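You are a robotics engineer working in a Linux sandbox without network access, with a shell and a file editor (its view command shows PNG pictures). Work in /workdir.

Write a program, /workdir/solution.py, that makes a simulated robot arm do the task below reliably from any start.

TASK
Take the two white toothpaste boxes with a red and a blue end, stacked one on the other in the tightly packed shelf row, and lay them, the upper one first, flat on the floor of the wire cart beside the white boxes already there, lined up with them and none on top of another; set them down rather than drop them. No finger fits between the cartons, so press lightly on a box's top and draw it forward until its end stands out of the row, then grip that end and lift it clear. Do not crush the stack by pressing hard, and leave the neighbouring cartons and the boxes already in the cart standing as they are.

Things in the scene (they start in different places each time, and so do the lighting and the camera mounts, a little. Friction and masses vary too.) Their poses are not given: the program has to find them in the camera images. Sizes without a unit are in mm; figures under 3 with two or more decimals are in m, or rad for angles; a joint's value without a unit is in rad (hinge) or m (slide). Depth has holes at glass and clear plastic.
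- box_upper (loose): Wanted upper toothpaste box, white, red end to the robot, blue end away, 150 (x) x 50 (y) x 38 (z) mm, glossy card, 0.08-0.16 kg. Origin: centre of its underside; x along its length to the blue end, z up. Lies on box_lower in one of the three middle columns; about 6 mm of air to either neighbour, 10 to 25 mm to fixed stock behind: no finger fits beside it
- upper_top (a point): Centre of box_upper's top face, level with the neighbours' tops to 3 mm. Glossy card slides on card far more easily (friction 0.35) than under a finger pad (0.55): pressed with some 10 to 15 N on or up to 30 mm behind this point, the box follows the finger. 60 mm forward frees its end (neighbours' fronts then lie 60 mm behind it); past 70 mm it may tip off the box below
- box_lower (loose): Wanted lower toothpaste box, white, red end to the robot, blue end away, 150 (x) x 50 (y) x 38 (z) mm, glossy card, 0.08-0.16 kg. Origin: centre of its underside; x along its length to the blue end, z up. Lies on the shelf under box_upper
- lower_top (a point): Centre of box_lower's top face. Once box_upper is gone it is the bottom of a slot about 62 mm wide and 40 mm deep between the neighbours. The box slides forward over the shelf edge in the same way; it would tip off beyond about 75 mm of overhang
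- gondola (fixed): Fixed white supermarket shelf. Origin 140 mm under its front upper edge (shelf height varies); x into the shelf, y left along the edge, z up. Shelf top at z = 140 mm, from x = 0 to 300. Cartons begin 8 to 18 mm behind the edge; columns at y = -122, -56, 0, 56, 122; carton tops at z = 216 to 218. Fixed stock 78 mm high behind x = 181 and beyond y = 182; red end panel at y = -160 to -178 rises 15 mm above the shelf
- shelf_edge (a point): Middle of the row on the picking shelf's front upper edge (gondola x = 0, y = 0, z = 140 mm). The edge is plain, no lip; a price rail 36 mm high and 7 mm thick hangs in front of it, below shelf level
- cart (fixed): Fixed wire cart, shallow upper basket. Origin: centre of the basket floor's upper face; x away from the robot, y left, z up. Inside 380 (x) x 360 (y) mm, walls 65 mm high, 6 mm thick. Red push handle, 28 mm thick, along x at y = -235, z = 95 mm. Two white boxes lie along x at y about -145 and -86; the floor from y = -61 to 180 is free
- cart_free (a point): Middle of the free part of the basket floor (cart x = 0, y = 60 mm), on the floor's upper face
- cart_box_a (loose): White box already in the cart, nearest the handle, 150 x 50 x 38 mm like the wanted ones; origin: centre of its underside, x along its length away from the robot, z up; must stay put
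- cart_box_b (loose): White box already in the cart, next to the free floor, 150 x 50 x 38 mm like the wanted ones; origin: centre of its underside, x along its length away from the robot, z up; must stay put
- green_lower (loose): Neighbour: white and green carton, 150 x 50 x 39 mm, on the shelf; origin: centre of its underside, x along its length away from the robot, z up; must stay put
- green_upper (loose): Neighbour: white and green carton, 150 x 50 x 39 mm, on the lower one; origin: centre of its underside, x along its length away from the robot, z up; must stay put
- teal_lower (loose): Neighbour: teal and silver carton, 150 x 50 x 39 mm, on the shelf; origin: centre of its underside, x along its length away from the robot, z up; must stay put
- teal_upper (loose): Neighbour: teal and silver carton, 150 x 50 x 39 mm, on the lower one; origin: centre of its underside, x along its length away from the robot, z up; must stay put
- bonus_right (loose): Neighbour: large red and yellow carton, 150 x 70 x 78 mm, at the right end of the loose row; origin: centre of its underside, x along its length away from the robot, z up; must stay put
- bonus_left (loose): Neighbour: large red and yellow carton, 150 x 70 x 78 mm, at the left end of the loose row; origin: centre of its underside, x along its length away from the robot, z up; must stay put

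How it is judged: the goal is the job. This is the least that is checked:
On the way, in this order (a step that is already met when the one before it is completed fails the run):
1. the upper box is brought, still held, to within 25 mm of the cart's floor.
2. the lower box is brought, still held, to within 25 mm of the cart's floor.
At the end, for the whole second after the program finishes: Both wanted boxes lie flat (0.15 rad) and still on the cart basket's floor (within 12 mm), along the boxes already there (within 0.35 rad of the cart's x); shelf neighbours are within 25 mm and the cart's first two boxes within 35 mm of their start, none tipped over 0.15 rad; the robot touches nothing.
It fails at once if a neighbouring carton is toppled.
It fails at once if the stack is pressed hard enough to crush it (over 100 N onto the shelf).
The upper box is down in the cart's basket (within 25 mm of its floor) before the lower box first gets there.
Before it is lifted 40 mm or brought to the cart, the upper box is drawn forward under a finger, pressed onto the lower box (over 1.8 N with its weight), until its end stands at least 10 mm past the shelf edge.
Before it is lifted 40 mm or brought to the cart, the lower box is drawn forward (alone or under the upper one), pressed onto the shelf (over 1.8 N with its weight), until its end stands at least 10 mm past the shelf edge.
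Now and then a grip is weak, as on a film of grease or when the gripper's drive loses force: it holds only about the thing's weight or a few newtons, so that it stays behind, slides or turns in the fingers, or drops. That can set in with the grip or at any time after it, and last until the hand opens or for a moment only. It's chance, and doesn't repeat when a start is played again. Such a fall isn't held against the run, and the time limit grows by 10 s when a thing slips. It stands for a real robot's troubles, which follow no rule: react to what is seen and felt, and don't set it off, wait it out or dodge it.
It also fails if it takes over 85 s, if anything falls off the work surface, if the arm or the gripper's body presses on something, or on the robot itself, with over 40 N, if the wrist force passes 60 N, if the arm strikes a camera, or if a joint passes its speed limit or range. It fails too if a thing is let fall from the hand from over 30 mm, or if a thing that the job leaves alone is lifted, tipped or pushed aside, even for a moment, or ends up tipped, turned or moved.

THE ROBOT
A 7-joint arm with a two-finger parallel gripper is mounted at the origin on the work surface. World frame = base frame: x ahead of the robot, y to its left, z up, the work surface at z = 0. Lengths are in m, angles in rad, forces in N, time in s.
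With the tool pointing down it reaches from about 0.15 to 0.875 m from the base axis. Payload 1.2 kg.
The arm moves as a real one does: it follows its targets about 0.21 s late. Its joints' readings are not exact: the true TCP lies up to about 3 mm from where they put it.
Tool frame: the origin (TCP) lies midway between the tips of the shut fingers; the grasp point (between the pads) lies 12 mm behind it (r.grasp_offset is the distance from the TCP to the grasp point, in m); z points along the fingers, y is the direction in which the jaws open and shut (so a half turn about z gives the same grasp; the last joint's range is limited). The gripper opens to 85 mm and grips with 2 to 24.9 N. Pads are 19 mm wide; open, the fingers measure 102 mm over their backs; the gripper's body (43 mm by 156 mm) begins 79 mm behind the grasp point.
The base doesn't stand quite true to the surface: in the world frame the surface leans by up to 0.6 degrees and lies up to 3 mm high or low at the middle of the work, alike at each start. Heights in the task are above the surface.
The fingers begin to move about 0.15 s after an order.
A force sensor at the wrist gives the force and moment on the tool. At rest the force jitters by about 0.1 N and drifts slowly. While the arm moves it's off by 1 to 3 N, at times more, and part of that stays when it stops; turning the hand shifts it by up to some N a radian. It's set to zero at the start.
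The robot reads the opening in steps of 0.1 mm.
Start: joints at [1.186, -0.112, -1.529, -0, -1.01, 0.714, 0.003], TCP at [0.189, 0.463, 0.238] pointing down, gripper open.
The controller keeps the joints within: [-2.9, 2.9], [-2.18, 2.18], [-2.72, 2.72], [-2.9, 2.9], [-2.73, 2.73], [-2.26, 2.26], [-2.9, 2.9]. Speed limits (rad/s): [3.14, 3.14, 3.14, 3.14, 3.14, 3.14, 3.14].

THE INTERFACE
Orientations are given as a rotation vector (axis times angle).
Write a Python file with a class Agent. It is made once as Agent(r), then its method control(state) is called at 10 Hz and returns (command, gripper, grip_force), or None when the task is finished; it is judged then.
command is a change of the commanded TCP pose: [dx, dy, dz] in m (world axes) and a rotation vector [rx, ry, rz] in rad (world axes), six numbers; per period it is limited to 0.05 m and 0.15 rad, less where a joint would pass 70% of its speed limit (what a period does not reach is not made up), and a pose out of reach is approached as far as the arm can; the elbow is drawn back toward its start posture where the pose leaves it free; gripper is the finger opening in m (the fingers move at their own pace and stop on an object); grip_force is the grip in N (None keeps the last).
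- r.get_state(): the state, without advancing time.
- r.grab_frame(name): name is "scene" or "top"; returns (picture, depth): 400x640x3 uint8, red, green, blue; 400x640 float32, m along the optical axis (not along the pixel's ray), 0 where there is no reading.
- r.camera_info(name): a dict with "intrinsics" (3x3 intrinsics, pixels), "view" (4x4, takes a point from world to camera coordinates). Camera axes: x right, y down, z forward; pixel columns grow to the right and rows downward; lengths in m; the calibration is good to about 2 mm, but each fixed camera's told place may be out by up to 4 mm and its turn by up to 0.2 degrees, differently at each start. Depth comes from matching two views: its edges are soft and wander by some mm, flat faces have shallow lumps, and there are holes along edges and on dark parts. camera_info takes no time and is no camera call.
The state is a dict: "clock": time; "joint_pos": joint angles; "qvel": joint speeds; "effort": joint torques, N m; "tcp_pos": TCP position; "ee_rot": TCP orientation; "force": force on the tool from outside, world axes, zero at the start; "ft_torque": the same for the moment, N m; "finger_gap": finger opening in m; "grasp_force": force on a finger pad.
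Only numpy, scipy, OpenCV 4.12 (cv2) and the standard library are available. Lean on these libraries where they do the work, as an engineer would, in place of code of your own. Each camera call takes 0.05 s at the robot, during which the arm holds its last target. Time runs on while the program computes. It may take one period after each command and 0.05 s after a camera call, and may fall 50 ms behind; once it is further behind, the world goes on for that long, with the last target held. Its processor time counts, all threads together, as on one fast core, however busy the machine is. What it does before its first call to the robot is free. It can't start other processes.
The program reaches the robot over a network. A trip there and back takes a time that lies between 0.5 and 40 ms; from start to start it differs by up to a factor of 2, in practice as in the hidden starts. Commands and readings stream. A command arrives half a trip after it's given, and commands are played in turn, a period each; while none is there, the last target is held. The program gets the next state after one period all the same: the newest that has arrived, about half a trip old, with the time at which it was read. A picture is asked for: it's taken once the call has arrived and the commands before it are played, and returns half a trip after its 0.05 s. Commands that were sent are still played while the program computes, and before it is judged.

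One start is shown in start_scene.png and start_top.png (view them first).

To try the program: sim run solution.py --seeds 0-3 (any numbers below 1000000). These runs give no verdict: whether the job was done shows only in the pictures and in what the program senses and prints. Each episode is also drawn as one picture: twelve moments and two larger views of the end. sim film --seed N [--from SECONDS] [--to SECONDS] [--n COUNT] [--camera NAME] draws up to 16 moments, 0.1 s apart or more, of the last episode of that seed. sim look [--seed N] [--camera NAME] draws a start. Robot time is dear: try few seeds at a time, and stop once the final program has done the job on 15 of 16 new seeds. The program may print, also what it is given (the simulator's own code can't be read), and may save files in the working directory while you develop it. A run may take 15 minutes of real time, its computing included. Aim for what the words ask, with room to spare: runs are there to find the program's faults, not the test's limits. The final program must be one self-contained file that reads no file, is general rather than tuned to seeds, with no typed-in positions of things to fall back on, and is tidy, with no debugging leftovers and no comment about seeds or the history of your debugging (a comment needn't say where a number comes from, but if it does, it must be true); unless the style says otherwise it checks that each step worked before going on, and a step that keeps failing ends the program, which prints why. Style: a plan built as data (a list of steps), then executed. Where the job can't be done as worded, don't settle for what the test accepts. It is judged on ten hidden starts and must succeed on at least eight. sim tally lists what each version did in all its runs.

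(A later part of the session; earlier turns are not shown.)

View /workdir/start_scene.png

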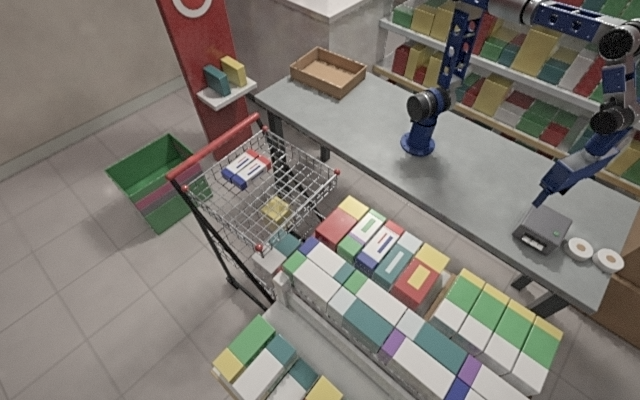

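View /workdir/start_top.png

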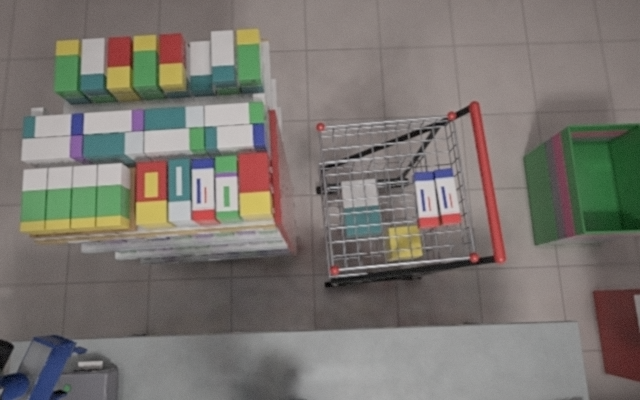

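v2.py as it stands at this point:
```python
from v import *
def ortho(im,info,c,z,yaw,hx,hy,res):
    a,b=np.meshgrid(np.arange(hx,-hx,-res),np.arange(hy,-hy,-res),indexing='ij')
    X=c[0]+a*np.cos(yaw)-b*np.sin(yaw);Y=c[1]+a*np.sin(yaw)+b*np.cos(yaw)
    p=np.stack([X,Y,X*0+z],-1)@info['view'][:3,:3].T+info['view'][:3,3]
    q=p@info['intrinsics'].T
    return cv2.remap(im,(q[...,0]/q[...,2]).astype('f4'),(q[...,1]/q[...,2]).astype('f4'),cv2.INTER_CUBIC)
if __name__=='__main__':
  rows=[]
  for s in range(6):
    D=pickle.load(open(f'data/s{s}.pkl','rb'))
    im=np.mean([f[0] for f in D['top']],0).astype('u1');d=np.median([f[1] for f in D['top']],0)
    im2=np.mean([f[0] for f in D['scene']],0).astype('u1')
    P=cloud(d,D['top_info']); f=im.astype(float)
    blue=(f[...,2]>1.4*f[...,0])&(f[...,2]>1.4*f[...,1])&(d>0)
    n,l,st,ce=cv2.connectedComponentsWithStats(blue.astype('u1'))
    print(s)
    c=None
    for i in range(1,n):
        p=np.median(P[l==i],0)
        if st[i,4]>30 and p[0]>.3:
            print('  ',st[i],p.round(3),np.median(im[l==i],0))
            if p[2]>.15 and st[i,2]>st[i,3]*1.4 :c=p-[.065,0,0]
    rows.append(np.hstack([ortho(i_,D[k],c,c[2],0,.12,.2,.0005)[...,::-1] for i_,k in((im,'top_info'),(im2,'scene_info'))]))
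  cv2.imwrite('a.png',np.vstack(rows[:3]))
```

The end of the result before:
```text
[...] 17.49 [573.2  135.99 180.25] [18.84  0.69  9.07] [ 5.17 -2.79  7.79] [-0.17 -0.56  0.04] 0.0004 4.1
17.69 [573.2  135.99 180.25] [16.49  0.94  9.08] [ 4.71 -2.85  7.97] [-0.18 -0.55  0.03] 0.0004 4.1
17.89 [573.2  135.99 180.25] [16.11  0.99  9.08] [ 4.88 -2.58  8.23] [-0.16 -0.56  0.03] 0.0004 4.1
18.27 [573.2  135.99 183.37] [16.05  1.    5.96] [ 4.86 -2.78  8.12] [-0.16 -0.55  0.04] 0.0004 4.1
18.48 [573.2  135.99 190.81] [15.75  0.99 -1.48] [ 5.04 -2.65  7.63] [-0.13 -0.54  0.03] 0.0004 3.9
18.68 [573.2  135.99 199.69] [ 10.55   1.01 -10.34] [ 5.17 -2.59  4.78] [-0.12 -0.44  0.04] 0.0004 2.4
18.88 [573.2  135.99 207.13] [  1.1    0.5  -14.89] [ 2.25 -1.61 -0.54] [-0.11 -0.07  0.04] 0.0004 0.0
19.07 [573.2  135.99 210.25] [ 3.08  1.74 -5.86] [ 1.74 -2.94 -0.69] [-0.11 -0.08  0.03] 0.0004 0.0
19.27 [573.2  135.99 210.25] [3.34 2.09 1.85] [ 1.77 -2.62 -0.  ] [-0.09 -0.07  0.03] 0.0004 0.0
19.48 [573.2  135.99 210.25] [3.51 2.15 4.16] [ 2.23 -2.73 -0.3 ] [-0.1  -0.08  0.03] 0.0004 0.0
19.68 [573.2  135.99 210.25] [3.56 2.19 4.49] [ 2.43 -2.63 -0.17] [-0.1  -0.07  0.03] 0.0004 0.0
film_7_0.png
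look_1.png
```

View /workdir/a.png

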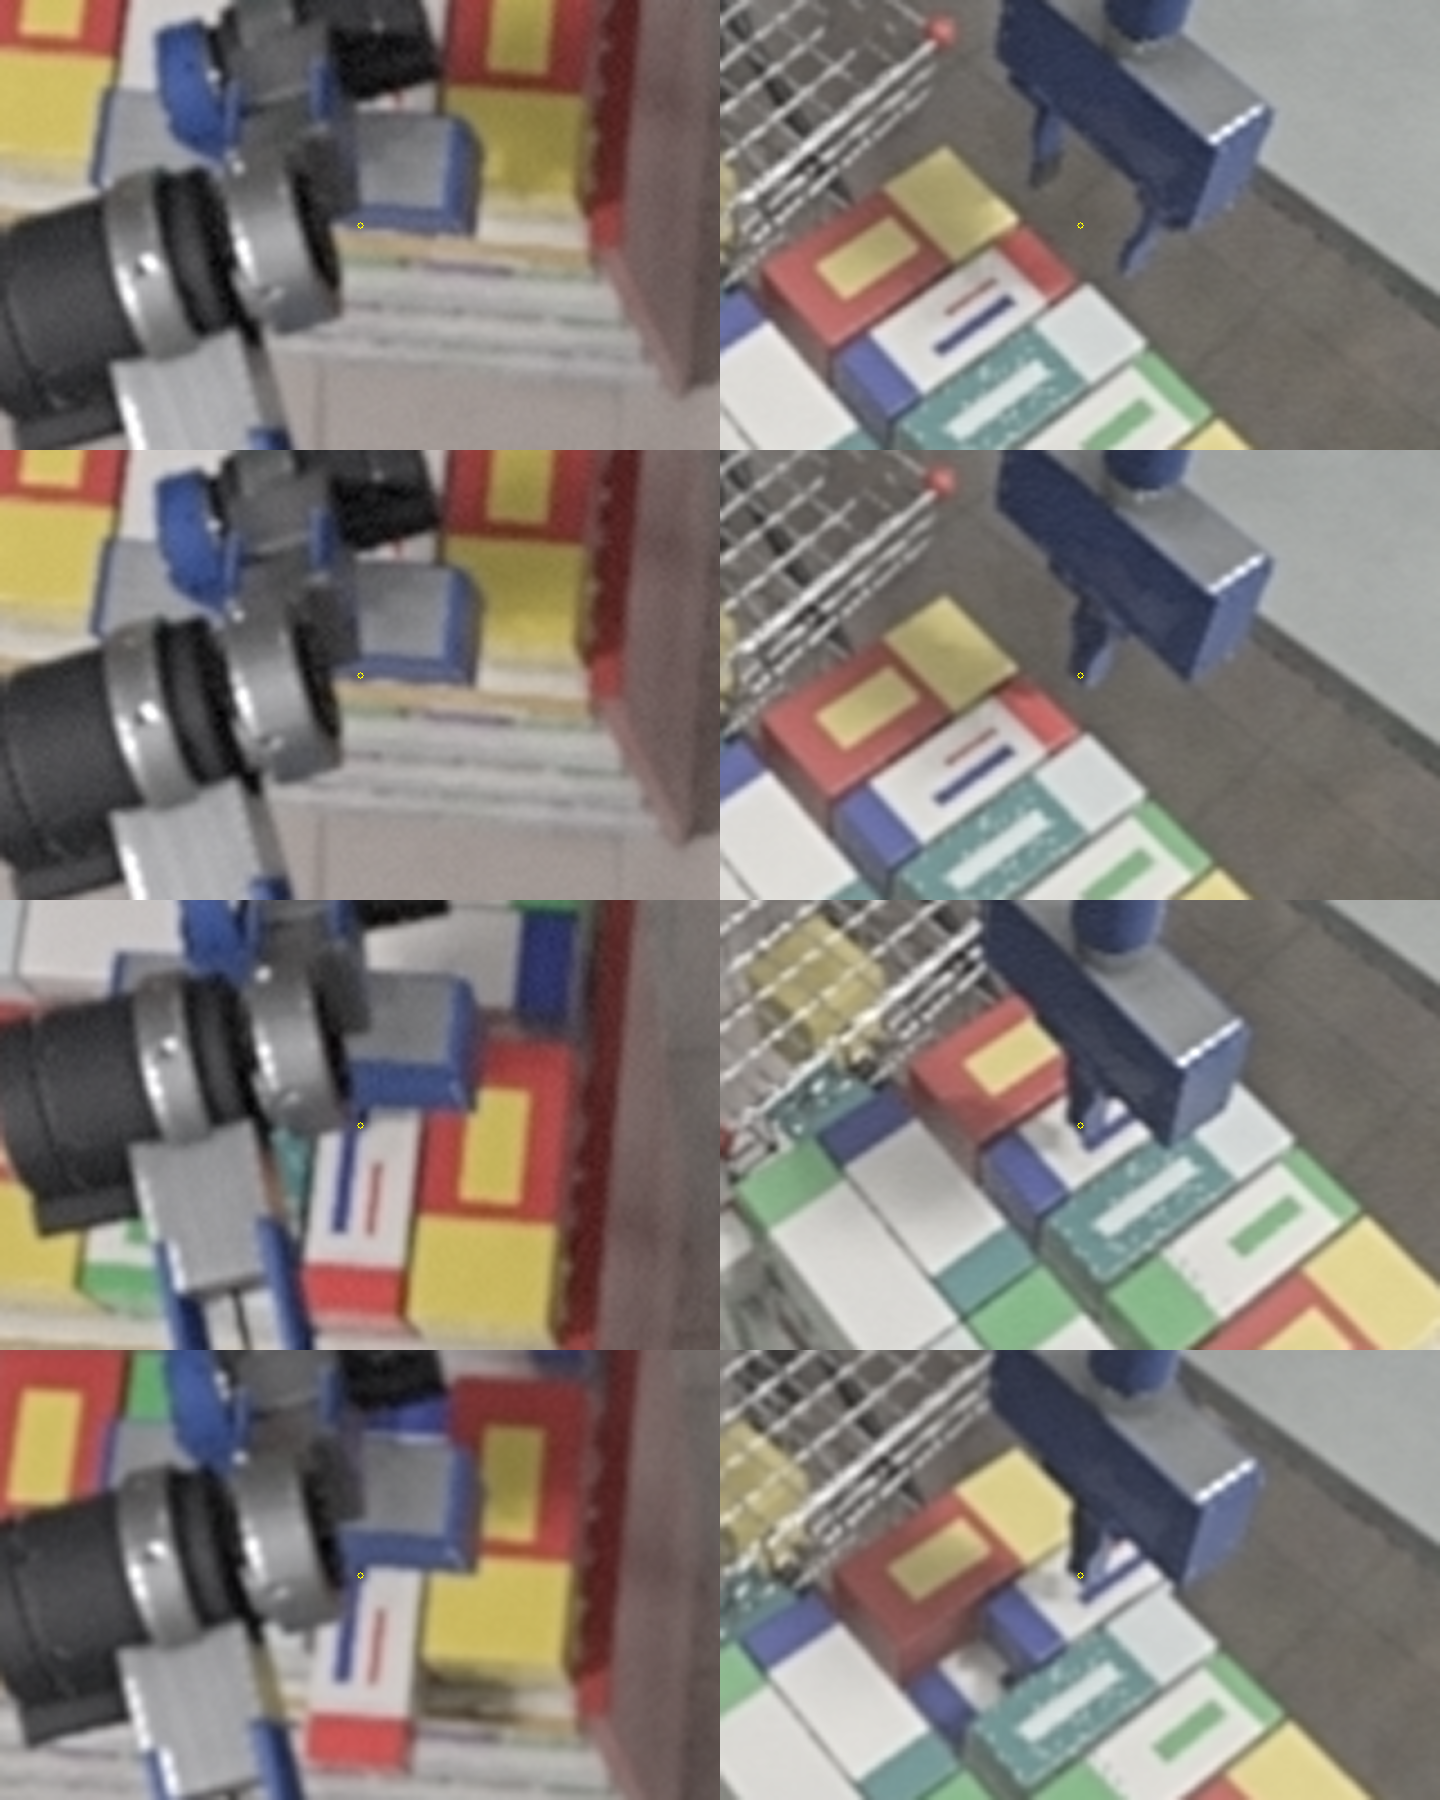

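```bash
cd /workdir; cat > v5.py <<'E'
from v2 import *
from scipy.spatial.transform import Rotation as R
from scipy.ndimage import map_coordinates
np.set_printoptions(precision=2,suppress=True,linewidth=200)
log,fr,info=pickle.load(open('data/ex1.pkl','rb'));I=info['scene']
def pr(p):
    q=(p@I['view'][:3,:3].T+I['view'][:3,3])@I['intrinsics'].T;return q[...,:2]/q[...,2:]
out=[]
for n in ['open','shut']:
    st,F=fr[n];M=(R.from_rotvec(st['ee_rot'])*R.from_euler('y',np.pi)).as_matrix();W=lambda p:pr(np.array(p)*1e-3@M.T+st['tcp_pos'])
    c=np.round(W([0,0,60]));S=9
    im=cv2.resize(cv2.getRectSubPix(F['scene'][0],(101,101),tuple(c)),None,fx=S,fy=S,interpolation=cv2.INTER_CUBIC)[...,::-1].copy()
    im=cv2.convertScaleAbs(im,alpha=1.6)
    g=st['finger_gap']*500
    E=[([21.5,-78,96],[21.5,-78,135]),([-21.5,78,135],[-21.5,78,96]),([-16,78,90.5],[16,78,90.5]),([21.5,73,90.5],[21.5,45,90.5]),([21.5,-50,90.5],[21.5,-73,90.5]),([-9.5,g,0],[9.5,g,0]),([-9.5,-g,0],[9.5,-g,0]),([-9.5,g+8.5,0],[9.5,g+8.5,0]),([-9.5,-g-8.5,0],[9.5,-g-8.5,0])]
    f=F['scene'][0].astype(float);b=f[...,2]-f[...,0]
    for e in E:
        a=W(e);p=((a-c+50.5)*S).astype(int);cv2.line(im,tuple(p[0]),tuple(p[1]),(0,255,255),1)
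        t=a[1]-a[0];nn=np.array([t[1],-t[0]])/np.linalg.norm(t)
        if nn@(a[0]-W([0,0,115]))<0:nn=-nn
        q=np.linspace(*a,12)[:,None]+np.arange(-6,6.1,1)[:,None]*nn
        if e in E[:5]:
          for ch in (b,f[...,0]):print(map_coordinates(ch,[q[...,1],q[...,0]],order=1).mean(0).round())
    out.append(im)
cv2.imwrite('a.png',np.hstack(out))
E
python3 v5.py
```

View /workdir/a.png

View /workdir/pics/film_7_0.png

```text
[ 28.  26.  23.  18.  12.   5.  -1.  -5.  -7.  -8.  -8.  -9. -12.]
[ 47.  48.  51.  59.  69.  96. 115. 114. 111. 110. 110. 111. 112.]
[45. 46. 45. 43. 39. 33. 24. 14.  6.  1. -2. -3. -3.]
[100.  97.  97.  99. 102. 102. 103. 103. 104. 105. 105. 107. 109.]
[33. 32. 30. 26. 19. 11.  3. -3. -6. -8. -9. -9. -9.]
[ 69.  72.  79.  93. 103. 108. 109. 109. 108. 109. 110. 109. 109.]
[28. 25. 22. 19. 17. 14. 12. 11. 10. 10. 11. 11. 11.]
[58. 56. 61. 67. 72. 83. 92. 95. 96. 97. 95. 94. 95.]
[28. 26. 22. 17. 10.  4. -1. -4. -6. -7. -8. -8. -9.]
[ 48.  49.  53.  63.  77.  96. 107. 104. 103. 106. 109. 108. 107.]
[ 27.  25.  22.  18.  12.   6.  -0.  -5.  -7.  -8.  -9. -10. -12.]
[ 47.  49.  52.  58.  68.  97. 115. 114. 111. 110. 111. 111. 113.]
[45. 46. 46. 44. 40. 33. 24. 14.  6.  0. -2. -3. -4.]
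[ 99.  97.  97.  97. 102. 103. 103. 103. 105. 106. 106. 107. 109.]
[30. 31. 30. 26. 20. 12.  3. -3. -7. -8. -9. -9. -9.]
[ 72.  78.  83.  89.  99. 106. 108. 108. 108. 109. 110. 109. 109.]
[26. 21. 14.  6. -0. -4. -7. -8. -8. -9. -9. -9. -9.]
[ 55.  55.  71.  97. 109. 109. 109. 108. 107. 107. 105. 105. 105.]
[27. 22. 16.  9.  2. -3. -6. -7. -7. -8. -8. -8. -9.]
[ 47.  46.  60.  93. 112. 113. 110. 104. 104. 106. 109. 108. 108.]
```

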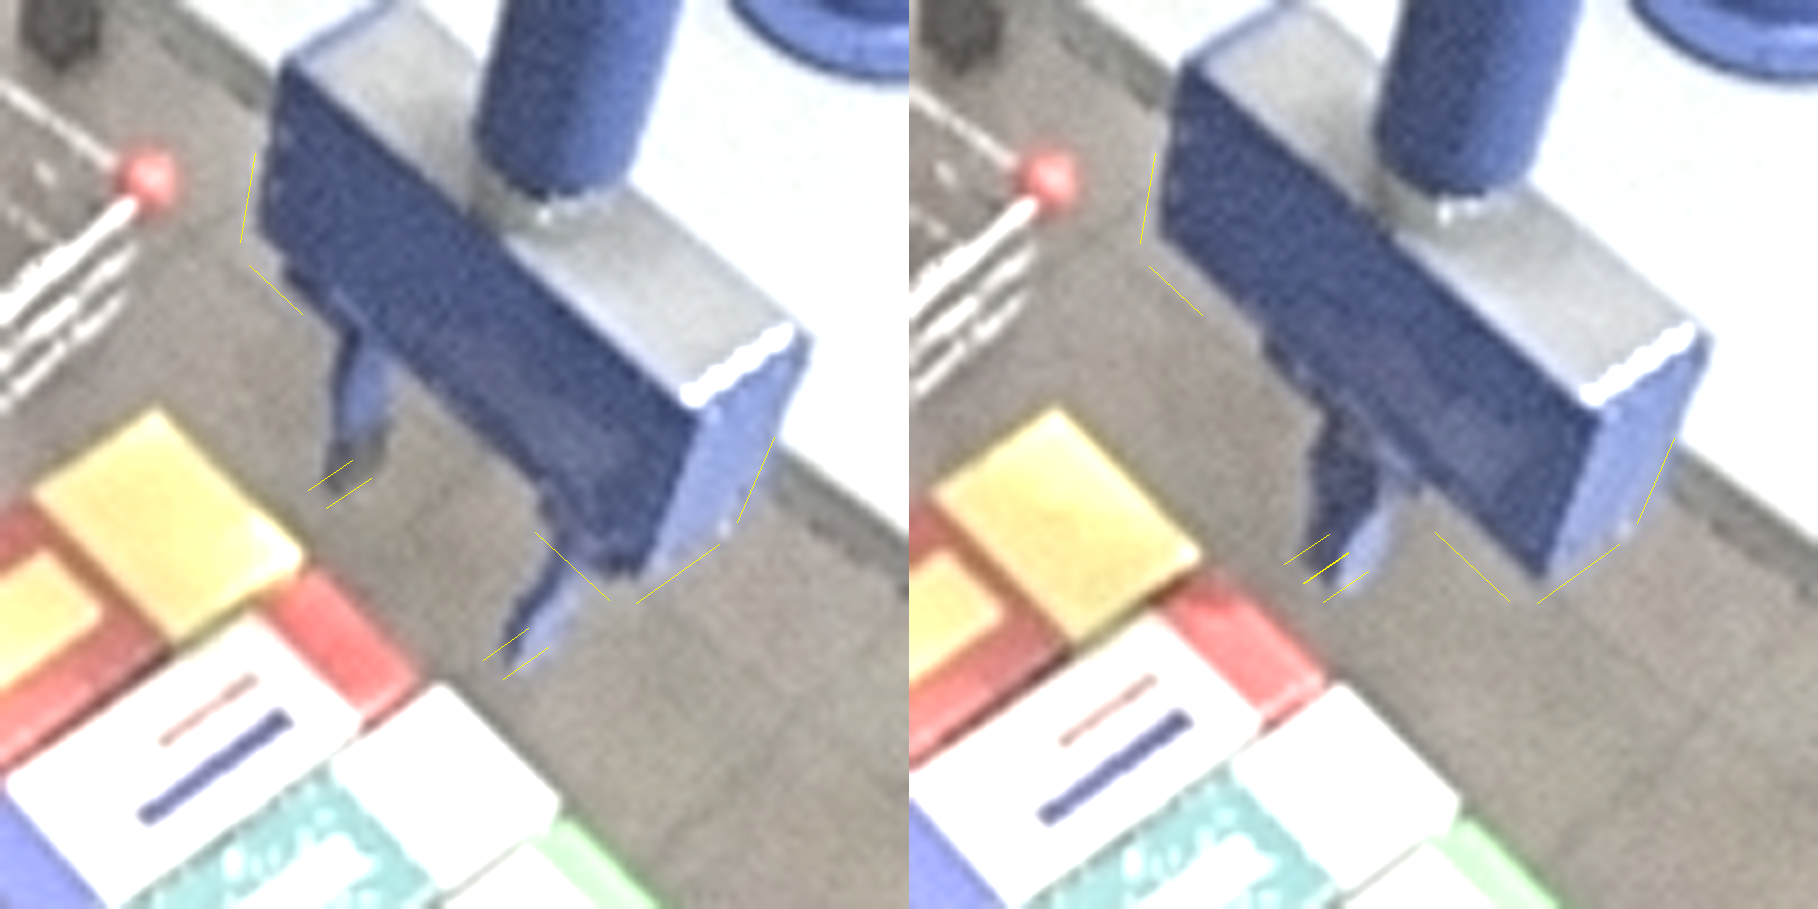

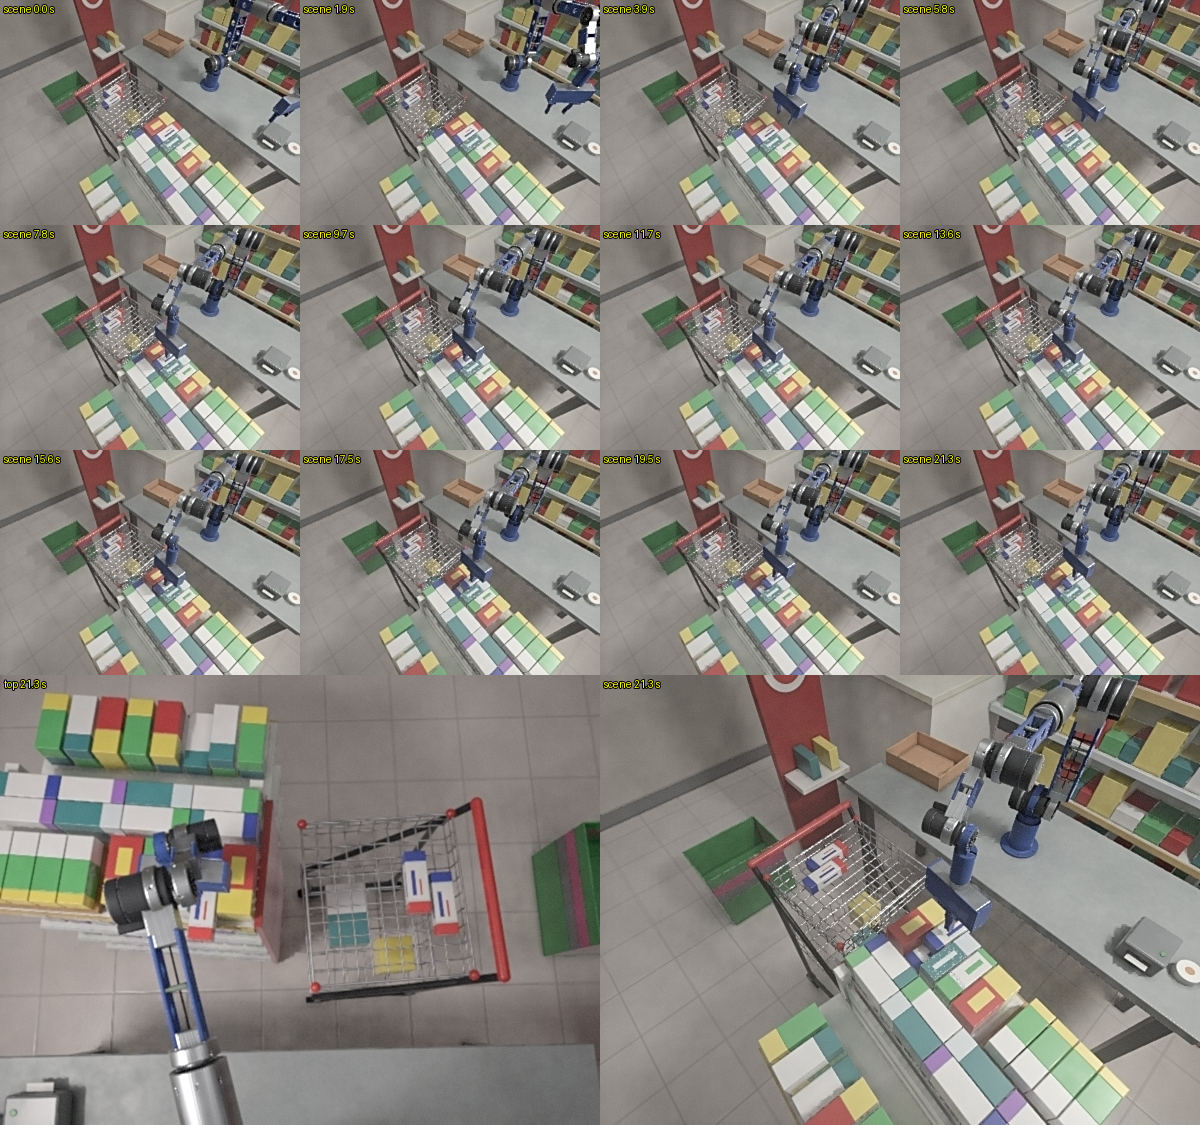

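```bash
cd /workdir; cat > solution.py <<'E'
"""Draw two stacked toothpaste boxes out of a packed shelf row and lay them in the cart.

PLAN lists the steps. Each is a generator method of Agent that yields one command per control
period and raises StepFailed when its check fails; the plan then resumes at that box's first
step, which looks afresh for where the box is.
"""
from collections import Counter, deque, namedtuple

import cv2
import numpy as np
from scipy.ndimage import gaussian_filter1d, map_coordinates
from scipy.optimize import least_squares
from scipy.spatial.transform import Rotation
from scipy.special import ndtr

Step = namedtuple("Step", "action box")
PLAN = [
    Step("survey", None),
    Step("locate", "upper"),
    Step("draw_out", "upper"),
    Step("grip", "upper"),
    Step("lift", "upper"),
    Step("carry", "upper"),
    Step("set_down", "upper"),
    Step("confirm", "upper"),
    Step("locate", "lower"),
    Step("draw_out", "lower"),
    Step("grip", "lower"),
    Step("lift", "lower"),
    Step("carry", "lower"),
    Step("set_down", "lower"),
    Step("confirm", "lower"),
]
TRIES = 3  # failures of one step that end the program

# Units: m, rad, N, s.
PERIOD = 0.1
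UP = np.array([0.0, 0.0, 1.0])
LENGTH, WIDTH, HEIGHT = 0.150, 0.050, 0.038
CAP = 0.063  # from a box's middle to the middle of a coloured end
# Print on a box's top as (x from, x to, y from, y to): red end, blue end, blue bar, red bar.
PRINT = np.array([[-75, -51, -25, 25], [51, 75, -25, 25], [-34, 26, 5, 13], [-34, 4, -9, -5]]) / 1e3
BODY = (0.0215, 0.078, 0.0905)  # gripper body: half thickness, half width, height over the TCP
CART_WALL = 0.065

LEVEL = {"upper": 0.0, "lower": -HEIGHT}  # height of a box's top in the row frame
DRAW = {"upper": 0.062, "lower": 0.068}  # how far its end is to stand out of the row
BERTH = {"upper": 0.074, "lower": 0.148}  # its place in the cart, left of the last box there
PRESS_FORCE = 11.5
PRESS_BEHIND = 0.024  # from the middle of the top to where the fingers press
ARM_STIFFNESS = 2600.0  # N/m, vertically at the TCP
GRIP_FORCE = 24.9
GRIP_DEPTH = 0.027  # finger tips below the top of the box
GRIP_CLEAR = 0.025  # from the row's front to the middle of the pads
CARRY_CLEAR = 0.020  # air under a carried box


class StepFailed(Exception):
    """A step's check failed."""


class Pose(namedtuple("Pose", "pos rot")):
    """A frame in the world. A box's frame lies in the middle of its top, x toward the blue end."""

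    @classmethod
    def level(cls, pos, yaw):
        return cls(np.array(pos, float), Rotation.from_euler("z", yaw).as_matrix())

    @property
    def yaw(self):
        return np.arctan2(-self.rot[0, 1], self.rot[1, 1])

    def to_world(self, points):
        return np.asarray(points) @ self.rot.T + self.pos

    def to_local(self, points):
        return (np.asarray(points) - self.pos) @ self.rot


def wrap(angle):
    return (angle + np.pi) % (2 * np.pi) - np.pi


def grid(*axes):
    return np.stack(np.meshgrid(*axes, indexing="ij"), -1).reshape(-1, len(axes))


def pitched(angle):
    """Rotation matrices that lower a box's blue end by the given angles."""
    return Rotation.from_rotvec(np.multiply.outer(angle, [0, 1, 0])).as_matrix()


# ---------------------------------------------------------------------------- perception

class Camera:
    """A fixed camera with its latest picture; `shift` corrects its told place."""

    def __init__(self, robot, name):
        self.robot, self.name = robot, name
        info = robot.camera_info(name)
        self.intrinsics = np.array(info["intrinsics"])
        self.told = np.linalg.inv(info["view"])
        self.shift = np.zeros(3)

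    @property
    def pose(self):
        return Pose(self.told[:3, 3] + self.shift, self.told[:3, :3])

    def snap(self, count=1):
        pictures, depths = zip(*(self.robot.grab_frame(self.name) for _ in range(count)))
        self.rgb = np.mean(pictures, 0, dtype=np.float32)
        self.depth = np.sum(depths, 0) / np.maximum(np.count_nonzero(depths, 0), 1)
        r, g, b = cv2.split(self.rgb)
        self.blue = b > 1.22 * np.maximum(r, g)
        self.red = r > 1.3 * np.maximum(g, b)
        darkest, brightest = np.minimum(np.minimum(r, g), b), np.maximum(np.maximum(r, g), b)
        self.white = (darkest > 0.8 * brightest) & (darkest > 80)

    def project(self, points):
        """Pixel coordinates and depth of world points."""
        p = self.pose.to_local(points) @ self.intrinsics.T
        return p[..., :2] / p[..., 2:], p[..., 2]

    def sample(self, image, points, order=0):
        """Values of a one-channel image where world points appear."""
        pixels = self.project(points)[0]
        return map_coordinates(image, [pixels[..., 1], pixels[..., 0]], order=order)

    def cloud(self, mask=True):
        """World points of the masked pixels that have depth."""
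        v, u = np.nonzero(mask & (self.depth > 0))
        rays = np.c_[u, v, np.ones(len(u))] @ np.linalg.inv(self.intrinsics).T
        return self.pose.to_world(rays * self.depth[v, u, None])

    def surface(self, points):
        """The surface points seen along the rays through world points."""
        scale = self.sample(self.depth, points) / self.project(points)[1]
        return (self.pose.pos + (points - self.pose.pos) * scale[:, None])[scale > 0]


def print_layers(points, blur):
    """How much each patch of the print covers each point of a box's top."""
    x, y = points[:, :1], points[:, 1:2]
    return ((ndtr((x - PRINT[:, 0]) / blur) - ndtr((x - PRINT[:, 1]) / blur))
            * (ndtr((y - PRINT[:, 2]) / blur) - ndtr((y - PRINT[:, 3]) / blur)))


FACE = grid(np.linspace(-0.066, 0.066, 67), np.linspace(-0.016, 0.016, 17), [0.0])
FACE_BASIS = np.linalg.qr(np.c_[print_layers(FACE, 0.002), np.ones(len(FACE)), FACE[:, :2]])[0]
MIDDLE = grid(np.linspace(-0.042, 0.042, 15), np.linspace(-0.014, 0.014, 8), [0.0])
MIDDLE_INK = print_layers(MIDDLE, 0.003)[:, 2:].sum(1)
BLUE_SPOTS = grid([CAP - 0.006, CAP, CAP + 0.006], [-0.012, 0.0, 0.012], [0.0])
RED_SPOTS = -BLUE_SPOTS
WHITE_SPOTS = grid([-0.042, 0.033, 0.043], [-0.012, 0.0, 0.012], [0.0])


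def find_boxes(camera, inside):
    """Poses of the red, white and blue faces whose blue end lies where `inside(points)` holds."""
    sparse = np.zeros_like(camera.blue)
    sparse[::2, ::2] = True
    caps = camera.cloud(camera.blue & sparse)
    caps = caps[inside(caps)]
    turns = Rotation.from_rotvec(np.outer(np.linspace(-np.pi, np.pi, 96, endpoint=False), UP))
    rots = np.tile(turns.as_matrix(), (len(caps), 1, 1))
    centres = np.repeat(caps, len(turns), 0) - CAP * rots[:, :, 0]
    for mask, spots in ((camera.red, RED_SPOTS), (camera.blue, BLUE_SPOTS),
                        (camera.white, WHITE_SPOTS)):
        keep = camera.sample(mask, centres[:, None] + spots @ rots.swapaxes(1, 2)).mean(1) > 0.6
        centres, rots = centres[keep], rots[keep]

    green = camera.sample(camera.rgb[..., 1], centres[:, None] + MIDDLE @ rots.swapaxes(1, 2), 1)
    dark, ink = green.mean(1, keepdims=True) - green, MIDDLE_INK - MIDDLE_INK.mean()
    match = dark @ ink / (np.linalg.norm(dark, axis=1) * np.linalg.norm(ink) + 1e-9)
    boxes, unused = [], np.ones(len(match), bool)
    while unused.any():
        best = np.argmax(np.where(unused, match, -1))
        group = unused & (np.linalg.norm(centres - centres[best], axis=1) < 0.045)
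        unused &= ~group
        printed = match[best] > 0.6
        if not printed and group.sum() < 8:
            continue
        chosen = [best] if printed else group
        along = rots[chosen, :, 0].mean(0)
        box = onto_surface(camera, centres[chosen].mean(0), along / np.linalg.norm(along))
        if box is not None:
            boxes.append(fit_print(camera, box) if printed else box)
    return boxes


def onto_surface(camera, centre, along):
    """Slide a level guess of a face along the camera's rays onto the plane that depth shows."""
    guess = Pose.level(centre, np.arctan2(along[1], along[0]))
    seen = guess.to_local(camera.surface(guess.to_world(MIDDLE[np.abs(MIDDLE[:, 1]) < 0.008])))
    if len(seen) < 20:
        return None
    slope, height = least_squares(lambda p: p[0] * seen[:, 0] + p[1] - seen[:, 2],
                                  [0.0, np.median(seen[:, 2])], loss="soft_l1", f_scale=0.002).x
    if abs(slope) < 0.1:
        slope, height = 0.0, np.median(seen[:, 2])
    normal = guess.rot @ [-slope, 0, 1] / np.hypot(slope, 1)
    eye = camera.pose.pos
    rays = guess.to_world([[-CAP, 0, 0], [CAP, 0, 0]]) - eye
    red, blue = eye + rays * ((centre + height * UP - eye) @ normal / (rays @ normal))[:, None]
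    along = (blue - red) / np.linalg.norm(blue - red)
    return Pose((red + blue) / 2, np.c_[along, np.cross(normal, along), normal])


def fit_print(camera, box):
    """Refine a box's pose within the plane of its top by fitting the print."""
    channels = cv2.split(camera.rgb.astype(float))

    def moved(p):
        return Pose(box.to_world([p[0], p[1], 0]), box.rot @ Pose.level(UP, p[2]).rot)

    def misfit(p):
        points = moved(p).to_world(FACE)
        colours = np.stack([camera.sample(c, points, 1) for c in channels], 1)
        return (colours - FACE_BASIS @ (FACE_BASIS.T @ colours)).ravel()

    return moved(least_squares(misfit, np.zeros(3), x_scale=[0.002, 0.002, 0.03],
                               ftol=1e-4, max_nfev=15).x)


def register_hand(camera, hand):
    """Shift the camera horizontally until the shut gripper's body shows where the joints put it."""
    x, y, z = BODY
    edges = [([x, -y, z + 0.006], [x, -y, z + 0.045]), ([-x, y, z + 0.006], [-x, y, z + 0.045]),
             ([-0.7 * x, y, z], [0.7 * x, y, z]), ([x, 0.6 * y, z], [x, 0.93 * y, z]),
             ([x, -0.6 * y, z], [x, -0.93 * y, z])]
    blueness = camera.rgb[..., 2] - camera.rgb[..., 0]
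    offsets = np.linspace(-0.016, 0.016, 129)
    normals, errors = [], []
    for start, end in hand.to_world(edges):
        out = np.cross(end - start, start - camera.pose.pos)
        out *= np.sign(out @ (start - hand.to_world([0, 0, z + 0.025]))) / np.linalg.norm(out)
        points = np.linspace(start, end, 16)[:, None] + offsets[:, None] * out
        profile = camera.sample(blueness, points, 1).mean(0)
        fall = -gaussian_filter1d(profile, 5, order=1, mode="nearest")
        if profile[0] - profile[-1] > 10:
            normals.append(out[:2])
            errors.append(np.average(offsets, weights=np.maximum(fall - fall.max() / 2, 0)))
    if len(errors) < 4:
        return False
    error = np.linalg.lstsq(normals, errors, rcond=None)[0]
    if np.abs(normals @ error - errors).max() > 0.003:
        return False
    camera.shift[:2] -= error
    return True


Hold = namedtuple("Hold", "pitch pads")  # a held box's pitch, and the grasp point in its frame


def measure_hold(camera, grasp, last):
    """How the box sits between the pads at pose `grasp`, or None if it isn't seen there."""
    spots = [(camera.blue, grid([0.054, 0.060, 0.066, 0.072], [-0.01, 0.0, 0.01], [0.0])),
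             (camera.red, grid([-0.054, -0.063, -0.072], [-0.01, 0.01], [0.0])),
             (camera.white, grid([0.031, 0.039, 0.047], [-0.01, 0.0, 0.01], [0.0])),
             (camera.white, grid([-0.042, -0.02, -0.005, 0.01, 0.02], [-0.015, 0.0], [0.0]))]

    def best_of(options):
        pads = np.insert(options[:, 1:], 1, 0.0, axis=1)
        turns = pitched(options[:, 0]).swapaxes(1, 2)
        score = -60 * np.linalg.norm(pads - last.pads, axis=1)
        for mask, where in spots:
            points = grasp.to_world((where - pads[:, None]) @ turns)
            miss = camera.sample(camera.depth, points) - camera.project(points)[1]
            score += (camera.sample(mask, points) / (1 + (miss / 0.01) ** 2)).sum(1)
        return options[np.argmax(score)], score.max()

    rough, _ = best_of(grid(np.arange(-0.5, 1.8, 0.1), last.pads[0] + np.linspace(-0.04, 0.016, 8),
                            np.linspace(-0.024, 0.008, 5)))
    nudges = np.linspace(-0.006, 0.006, 7)
    (pitch, x, z), score = best_of(rough + grid(np.linspace(-0.1, 0.1, 11), nudges, nudges))
    return Hold(pitch, np.array([x, 0.0, z])) if score > 9 else None


def low_edge(hold):
    """From the grasp point to the lowest edge of the held box, in the hand's frame."""
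    return pitched(hold.pitch) @ ([np.copysign(LENGTH / 2, hold.pitch), 0, -HEIGHT] - hold.pads)


# ---------------------------------------------------------------------------- motion

class Arm:
    """Keeps the commanded pose and makes the commands that move it, the tool pointing down."""

    FLIP = Rotation.from_euler("y", np.pi)

    def __init__(self, state):
        self.state = state
        self.opening, self.grip_force = state["finger_gap"], GRIP_FORCE
        self.rebase()

    @property
    def hand(self):
        """The measured TCP frame, with z up and y along the jaws."""
        rot = Rotation.from_rotvec(self.state["ee_rot"]) * self.FLIP
        return Pose(np.array(self.state["tcp_pos"]), rot.as_matrix())

    @property
    def support(self):
        return self.state["force"][2]

    def rebase(self):
        """Take the measured pose as the commanded one; at rest in free air this cancels sag."""
        self.target, self.turn = self.hand.pos, Rotation.from_matrix(self.hand.rot)

    def command(self, target, turn=None):
        turn = self.turn if turn is None else turn
        change = np.r_[target - self.target, (turn * self.turn.inv()).as_rotvec()]
        self.target, self.turn = np.array(target), turn
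        return change

    def wait(self, seconds):
        for _ in range(round(seconds / PERIOD)):
            yield np.zeros(6)

    def settle(self, speed=0.005):
        yield from self.wait(0.2)
        for _ in range(12):
            before = self.hand.pos
            yield np.zeros(6)
            if np.linalg.norm(self.hand.pos - before) < speed * PERIOD:
                return

    def move(self, *points, yaw=None, speed=0.3, accel=0.9):
        """Run smoothly through the points at the given mean speed, turning to `yaw` on the way."""
        path = np.array([self.target, *points])
        run = np.r_[0, np.cumsum(np.linalg.norm(np.diff(path, axis=0), axis=1))]
        start = self.turn.as_euler("ZYX")
        end = start.copy()
        if yaw is not None:  # count turns from the arm's bearing, the middle of the wrist's range
            first, last = np.arctan2(path[[0, -1], 1], path[[0, -1], 0])
            start[0], end = first + wrap(start[0] - first), np.array([last + wrap(yaw - last), 0, 0])
        seconds = max(run[-1] / speed, np.sqrt(6 * run[-1] / accel), abs(end[0] - start[0]) / 0.8)
        count = max(int(np.ceil(seconds / PERIOD)), 1)
        for t in np.arange(1, count + 1) / count:
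            share = t * t * (3 - 2 * t)
            target = np.array([np.interp(share * run[-1], run, axis) for axis in path.T])
            yield self.command(target, Rotation.from_euler("ZYX", start + share * (end - start)))

    def touch(self, lowest, force=2.5, speed=0.013):
        """Descend slowly until something pushes back; returns whether it did above `lowest`."""
        free = self.support
        while self.support - free < force:
            if self.hand.pos[2] < lowest or self.target[2] < lowest - 0.008:
                return False
            yield self.command(self.target - speed * PERIOD * UP)
        return True


def at_height(point, z):
    return np.array([point[0], point[1], z])


def until(motion, alarm):
    """Run a motion, breaking off as soon as `alarm()` holds; returns whether it was broken off."""
    for command in motion:
        yield command
        if alarm():
            return True
    return False


# ---------------------------------------------------------------------------- the job

class Agent:
    def __init__(self, r):
        self.robot = r
        self.top, self.scene = Camera(r, "top"), Camera(r, "scene")
        self.arm = Arm(r.get_state())
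        self.box = None  # pose of the box in work when last seen lying
        self.hold = None  # how it sits in the hand
        self.picked_at = None  # TCP position at which it was gripped
        self.looked_at = -np.inf  # time of the last look from the viewpoint
        self.watched_at = -np.inf  # time of the last look at the held box
        self.commands = self.execute(PLAN)

    def control(self, state):
        self.arm.state = state
        command = next(self.commands, None)
        return None if command is None else (command, self.arm.opening, self.arm.grip_force)

    def execute(self, plan):
        failures, index = Counter(), 0
        while index < len(plan):
            step = plan[index]
            try:
                yield from getattr(self, step.action)(step.box)
                index += 1
            except StepFailed as why:
                failures[step] += 1
                print(f"{self.clock:.1f} s: {step.action} ({step.box or 'scene'}) failed: {why}")
                if failures[step] == TRIES:
                    print(f"Giving up after {TRIES} tries: {why}")
                    return
                index = [s.box for s in plan].index(step.box)
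                yield from self.arm.wait(0.2)
        print(f"{self.clock:.1f} s: both boxes lie in the cart")

    # ---- what is known of the scene

    @property
    def clock(self):
        return self.arm.state["clock"]

    @property
    def row(self):
        """The row's frame: where the upper box's top lay at the start."""
        return Pose(self.row_seen.pos + self.scene.shift, self.row_seen.rot)

    @property
    def cart(self):
        """The cart's frame: on its floor, under the box that lay next to the free part."""
        return Pose(self.cart_seen.pos + self.top.shift, self.cart_seen.rot)

    @property
    def safe_height(self):
        """TCP height that clears the row, even with a box lying on it."""
        return self.row.pos[2] + HEIGHT + 0.02

    def in_slot(self, box):
        _, y, z = self.row.to_local(box.pos)
        return abs(y) < 0.015 and z < 0.015 and abs(wrap(box.yaw - self.row.yaw)) < 0.2

    def in_berth(self, name, box):
        error = self.cart.to_local(box.pos) - [0, BERTH[name], HEIGHT]
        return (np.all(np.abs(error) < [0.025, 0.011, 0.007]) and box.rot[2, 2] > np.cos(0.1)
                and abs(np.sin(box.yaw - self.cart.yaw)) < 0.1)

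    def look(self):
        """Take pictures with the shut hand in front of the row, where it hides no box."""
        if self.clock - self.looked_at < PERIOD:
            return
        arm = self.arm
        viewpoint = self.row.to_world([-0.175, 0, 0.03])
        route = [viewpoint]
        if np.linalg.norm(viewpoint - arm.target) > 0.2:
            height = max(self.safe_height, arm.target[2])
            route = [at_height(arm.target, height), at_height(viewpoint, height), viewpoint]
        elif arm.target[2] < viewpoint[2] - 0.005:
            route = [at_height(arm.target, viewpoint[2]), viewpoint]
        arm.opening = 0.0
        yield from arm.move(*route, yaw=self.row.yaw)
        yield from arm.settle(0.003)
        self.scene.snap(2)
        self.top.snap()
        arm.state = self.robot.get_state()
        arm.rebase()
        if not register_hand(self.scene, arm.hand):
            print("The hand's outline is unclear; keeping the last camera correction")
        self.top.shift = self.scene.shift + self.top_to_scene
        self.looked_at = self.clock

    def new_in_cart(self):
        """Boxes in the cart other than those known to lie there."""
        boxes = find_boxes(self.top, lambda p: np.all(
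            np.abs(self.cart.to_local(p) - [0, 0.086, 0.06]) < [0.26, 0.2, 0.07], axis=1))
        known = np.array(self.settled) + self.top.shift
        return [b for b in boxes if np.linalg.norm(known - b.pos, axis=1).min() > 0.025]

    def on_shelf(self, name):
        """Boxes in or on the row, no lower than the named one started; the highest first."""
        boxes = find_boxes(self.scene, lambda p: np.all(
            np.abs(self.row.to_local(p)) < [0.2, 0.3, 0.08], axis=1))
        boxes = [b for b in boxes if self.row.to_local(b.pos)[2] > LEVEL[name] - HEIGHT / 2]
        return sorted(boxes, key=lambda b: -b.pos[2])

    # ---- watching the grip

    @property
    def holding(self):
        return self.arm.state["finger_gap"] > HEIGHT - 0.006

    def see_hold(self):
        self.scene.snap()
        self.arm.state = self.robot.get_state()
        self.watched_at = self.clock
        hand = self.arm.hand
        grasp = Pose.level(hand.to_world(self.robot.grasp_offset * UP), hand.yaw)
        return measure_hold(self.scene, grasp, self.hold)

    def slipping(self):
        """Whether the fingers have lost the box or a picture shows that it has moved in them."""
        if not self.holding:
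            return True
        if self.clock - self.watched_at < 0.28:
            return False
        hold = self.see_hold()
        return hold is not None and self.has_moved(hold)

    def has_moved(self, hold):
        return (abs(hold.pitch - self.hold.pitch) > 0.13
                or abs(low_edge(hold)[2] - low_edge(self.hold)[2]) > 0.013)

    def move_held(self, *points, **options):
        """Move with the box and stop if it slips; returns whether the grip held."""
        slipped = yield from until(self.arm.move(*points, **options), self.slipping)
        if slipped:
            yield from self.arm.settle(0.02)
            if not self.holding:
                yield from self.let_go()
                raise StepFailed("the box slipped out of the fingers")
            self.hold = self.see_hold() or self.hold
        return not slipped

    def resting_height(self, surface):
        """TCP height at which the held box meets a surface at the given height."""
        return surface - low_edge(self.hold)[2] - self.robot.grasp_offset

    def let_go(self):
        """Open the fingers just enough and rise clear of the box."""
        arm = self.arm
        arm.opening, arm.grip_force = WIDTH + 0.012, GRIP_FORCE
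        yield from arm.wait(0.4)
        yield from arm.move(arm.target + (GRIP_DEPTH + 0.02) * UP)

    def lay_on(self, surface):
        """Lower the held box from just above a surface until it lies flat on it, and let go."""
        arm = self.arm
        if abs(self.hold.pitch) > 0.25:  # stand its low edge down and swing the rest about that
            yield from arm.touch(self.resting_height(surface) - 0.002, force=2.0)
            frame = Pose.level(arm.target, arm.hand.yaw)
            edge = low_edge(self.hold)
            swing = [self.hold._replace(pitch=p)
                     for p in np.linspace(self.hold.pitch, np.copysign(0.12, self.hold.pitch), 12)]
            yield from arm.move(*(frame.to_world(edge - low_edge(h)) for h in swing), speed=0.08)
            yield from arm.settle(0.02)
        self.hold = self.hold._replace(pitch=0.0)
        yield from arm.touch(max(self.resting_height(surface) - 0.012, surface - 0.002), force=3.0)
        yield arm.command(at_height(arm.target, arm.hand.pos[2]))
        yield from self.let_go()

    # ---- the steps

    def survey(self, _):
        """Find the stack and the two boxes in the cart."""
        yield from self.arm.wait(PERIOD)
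        self.top.snap(2)
        self.scene.snap(2)
        boxes = find_boxes(self.top, lambda p: (np.hypot(p[:, 0], p[:, 1]) < 0.95) & (p[:, 2] > -0.05)
                           & (p[:, 0] > self.arm.hand.pos[0] + 0.15))
        if len(boxes) != 3:
            raise StepFailed(f"expected to see three white boxes, saw {len(boxes)}")
        *in_cart, from_top = sorted(boxes, key=lambda b: b.pos[2])
        again = find_boxes(self.scene, lambda p: np.linalg.norm(p - from_top.pos, axis=1) < 0.09)
        if not again or np.linalg.norm(again[0].pos - from_top.pos) > 0.025:
            raise StepFailed("the cameras disagree on where the stack is")
        self.row_seen = Pose.level(again[0].pos, (again[0].yaw + from_top.yaw) / 2)
        self.top_to_scene = again[0].pos - from_top.pos

        floor = np.mean([b.pos[2] for b in in_cart]) - HEIGHT
        leftmost = max(in_cart, key=lambda b: b.pos[1])
        self.cart_seen = Pose.level(at_height(leftmost.pos, floor), np.mean([b.yaw for b in in_cart]))
        self.settled = [b.pos for b in in_cart]

        self.scene.shift, self.top.shift = -self.top_to_scene / 2, self.top_to_scene / 2
        points = self.row.to_local(self.top.cloud())
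        tops = points[np.all(np.abs(points) < [0.05, 0.26, 0.01], axis=1)]
        self.row_end = np.percentile(tops[:, 1], 0.5)

    def locate(self, name):
        """Find the box: in the row or, after a slip, on the row or in the cart."""
        yield from self.look()
        boxes = self.on_shelf(name) or self.new_in_cart()
        if not boxes:
            raise StepFailed(f"the {name} box is not seen lying on the shelf or in the cart")
        self.box = boxes[0]

    def draw_out(self, name):
        """Press on the box's top and pull it forward until its end stands out of the row."""
        def shortfall():
            return DRAW[name] + self.row.to_local(self.box.pos)[0] if self.in_slot(self.box) else 0

        if shortfall() < 0.008:
            return
        arm, distance, forward = self.arm, shortfall(), -self.row.rot[:, 0]
        top = self.row.pos[2] + LEVEL[name]
        spot = self.box.to_world([PRESS_BEHIND, 0, 0])
        yield from arm.move(at_height(spot, self.row.pos[2] + 0.02), yaw=self.row.yaw)
        yield from arm.move(at_height(spot, top + 0.008))
        yield from arm.settle(0.02)
        free = arm.support
        if not (yield from arm.touch(top - 0.012)):
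            raise StepFailed("the fingers did not meet the top of the box")
        start = arm.hand.pos
        if name == "upper":
            self.scene.shift[2] += start[2] - top
        yield arm.command(at_height(arm.target, start[2] - PRESS_FORCE / ARM_STIFFNESS))
        yield from arm.wait(0.2)

        under_way = deque([0.0] * 3, maxlen=3)  # strides that the arm has yet to follow
        for _ in range(50):
            left = distance - (arm.hand.pos - start) @ forward
            if left < 0.0015:
                break
            under_way.append(np.clip(0.6 * (left - sum(under_way)), 0, 0.004))
            ease = np.clip(0.15 * (arm.support - free - PRESS_FORCE) / ARM_STIFFNESS, -3e-4, 1e-3)
            yield arm.command(arm.target + under_way[-1] * forward + ease * UP)
        # Relax the pull before rising, or the arm springs forward and takes the box along.
        yield from arm.move(at_height(arm.hand.pos, arm.target[2] + 0.002))
        yield from arm.move(at_height(arm.target, self.row.pos[2] + 0.03))
        yield from self.locate(name)
        if shortfall() >= 0.008:
            raise StepFailed(f"the box is {shortfall() * 1e3:.0f} mm short of standing out")

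    def free_stretch(self):
        """Where along a box outside the slot the fingers have most room, the middle preferred."""
        camera = self.scene if self.box.pos[2] > self.row.pos[2] - HEIGHT else self.top
        x, y, z = self.box.to_local(camera.cloud()).T
        beside = x[(np.abs(np.abs(y) - WIDTH / 2 - 0.014) < 0.007) & (np.abs(z) < GRIP_DEPTH)]
        return min(np.linspace(-0.05, 0.05, 11),
                   key=lambda along: np.sum(np.abs(beside - along) < 0.015) + 200 * abs(along))

    def grip(self, name):
        """Grip the end that stands out of the row, or a stray box where there is room."""
        arm, box = self.arm, self.box
        if self.in_slot(box):
            box = Pose.level(at_height(box.pos, self.row.pos[2] + LEVEL[name]), box.yaw)
            along = -self.row.to_local(box.pos)[0] - LENGTH / 2 - GRIP_CLEAR
            arm.opening, height = WIDTH + 0.022, arm.target[2]
        else:
            along = self.free_stretch()
            arm.opening, height = WIDTH + 0.014, max(self.safe_height, box.pos[2] + 0.03)
        above = box.to_world([along, 0, 0])
        yield from arm.move(at_height(arm.target, height), at_height(above, height), yaw=box.yaw)
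        yield from arm.move(above + 0.012 * UP)
        yield from arm.settle(0.02)
        free = arm.support
        self.picked_at = above - GRIP_DEPTH * UP
        for motion in (arm.move(self.picked_at, speed=0.04), arm.settle(0.02)):
            if (yield from until(motion, lambda: arm.support - free > 5)):
                yield from arm.move(above + 0.02 * UP)
                raise StepFailed("the fingers met something beside the box")
        arm.opening = 0.0
        yield from arm.wait(0.6)
        if not self.holding:
            yield from self.let_go()
            raise StepFailed("the fingers shut on nothing")
        pads = box.to_local(self.picked_at + self.robot.grasp_offset * UP)
        self.hold = Hold(-np.arcsin(box.rot[2, 0]), pads * [1, 0, 1])

    def lift(self, _):
        """Raise the box clear of its neighbours; if it slips, put it back for a new grip."""
        arm = self.arm
        on_shelf = self.row.to_local(self.box.pos)[1] > self.row_end
        under = self.row.pos[2] if on_shelf else self.cart.pos[2] + CART_WALL
        height = max(self.resting_height(under), self.picked_at[2]) + CARRY_CLEAR
        held = yield from self.move_held(at_height(arm.target, height), speed=0.07)
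        if held:
            yield from arm.wait(0.3)
            held = not self.slipping()
        if not held:
            if self.holding:
                free = arm.support
                yield from until(arm.move(self.picked_at, speed=0.04), lambda: arm.support - free > 6)
                yield from arm.settle(0.02)
            yield from self.let_go()
            raise StepFailed("the box slipped in the fingers")

    def over_berth(self, name):
        """TCP position at which the held box's low edge stands where it belongs in the cart."""
        edge = [np.copysign(LENGTH / 2, self.hold.pitch), BERTH[name], 0]
        return self.cart.to_world(edge - low_edge(self.hold)) - self.robot.grasp_offset * UP

    def carry(self, name):
        """Take the box along the top of the row and over its place in the cart."""
        arm, row = self.arm, self.row
        for _ in range(TRIES + 1):
            wall = self.resting_height(self.cart.pos[2] + CART_WALL) + CARRY_CLEAR
            height = max(arm.target[2], wall)
            route = [arm.target, self.over_berth(name)]
            inward = self.hold.pads[0] - 0.02
            side = row.to_local(arm.target)[1]
            if side > self.row_end + 0.05:
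                route[1:1] = row.to_world([[inward, side - 0.04, 0], [inward, self.row_end, 0]])
            if (yield from self.move_held(*(at_height(p, height) for p in route),
                                          yaw=self.cart.yaw, speed=0.25, accel=0.7)):
                return
            side = row.to_local(arm.target)[1]
            if side > self.row_end and arm.target[2] > self.resting_height(row.pos[2]) - 0.01:
                rest = [inward, min(max(side, self.row_end + 0.035), -0.064), 0]
                yield from arm.move(at_height(row.to_world(rest), height), yaw=row.yaw, speed=0.1)
                yield from arm.settle(0.02)
                yield from self.lay_on(row.pos[2])
                raise StepFailed("the box slipped in the fingers and was rested on the row")
        raise StepFailed("the box keeps moving in the fingers")

    def set_down(self, name):
        """Lower the box onto the cart's floor, allowing for any slip, and let go."""
        for _ in range(TRIES + 1):
            goal = self.over_berth(name) + 0.012 * UP
            if (yield from self.move_held(goal, speed=0.14, accel=0.6)):
                yield from self.arm.settle(0.02)
                hold = self.see_hold()
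                if hold is None or not self.has_moved(hold):
                    break
                self.hold = hold
        yield from self.lay_on(self.cart.pos[2])

    def confirm(self, name):
        """Check from above that the box lies flat and lined up in its place."""
        yield from self.look()
        placed = [b for b in self.new_in_cart() if self.in_berth(name, b)]
        if not placed:
            raise StepFailed(f"the {name} box does not lie flat in its place")
        self.settled.append(placed[0].pos - self.top.shift)
E
cat > off.py <<'E'
import pickle,time,numpy as np,solution as S
np.set_printoptions(precision=4,suppress=True,linewidth=200)
class R:
    grasp_offset=.0115
    def __init__(s,D): s.D=D;s.i=0
    def camera_info(s,n): return s.D[n+'_info']
    def get_state(s): return s.D['state']
    def grab_frame(s,n): s.i+=1;return s.D[n][s.i%len(s.D[n])]
if __name__=='__main__':
  for k in range(6):
    a=S.Agent(R(pickle.load(open(f'data/s{k}.pkl','rb'))));t=time.process_time()
    try:list(a.survey(None))
    except S.StepFailed as e:print(e);continue
    print(k,round(time.process_time()-t,2),a.row.pos,a.row.yaw,a.top_to_scene,a.row_end,a.cart.pos,a.cart.yaw,a.cart_seen.to_local(a.settled).ravel())
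    a.settled=[np.zeros(3)];print([b.yaw.round(3) for b in a.new_in_cart()],len(a.on_shelf('upper')))
    if k==0:
        log,fr,info=pickle.load(open('data/ex1.pkl','rb'));st,F=fr['shut'];a.robot.D['scene']=[F['scene']];a.scene.snap();a.arm.state=st
        for i in range(2):print(S.register_hand(a.scene,a.arm.hand),a.scene.shift)
E
OMP_NUM_THREADS=1 python3 off.py
```

```text
expected to see three white boxes, saw 6
expected to see three white boxes, saw 8
expected to see three white boxes, saw 7
expected to see three white boxes, saw 11
expected to see three white boxes, saw 5
expected to see three white boxes, saw 9
```

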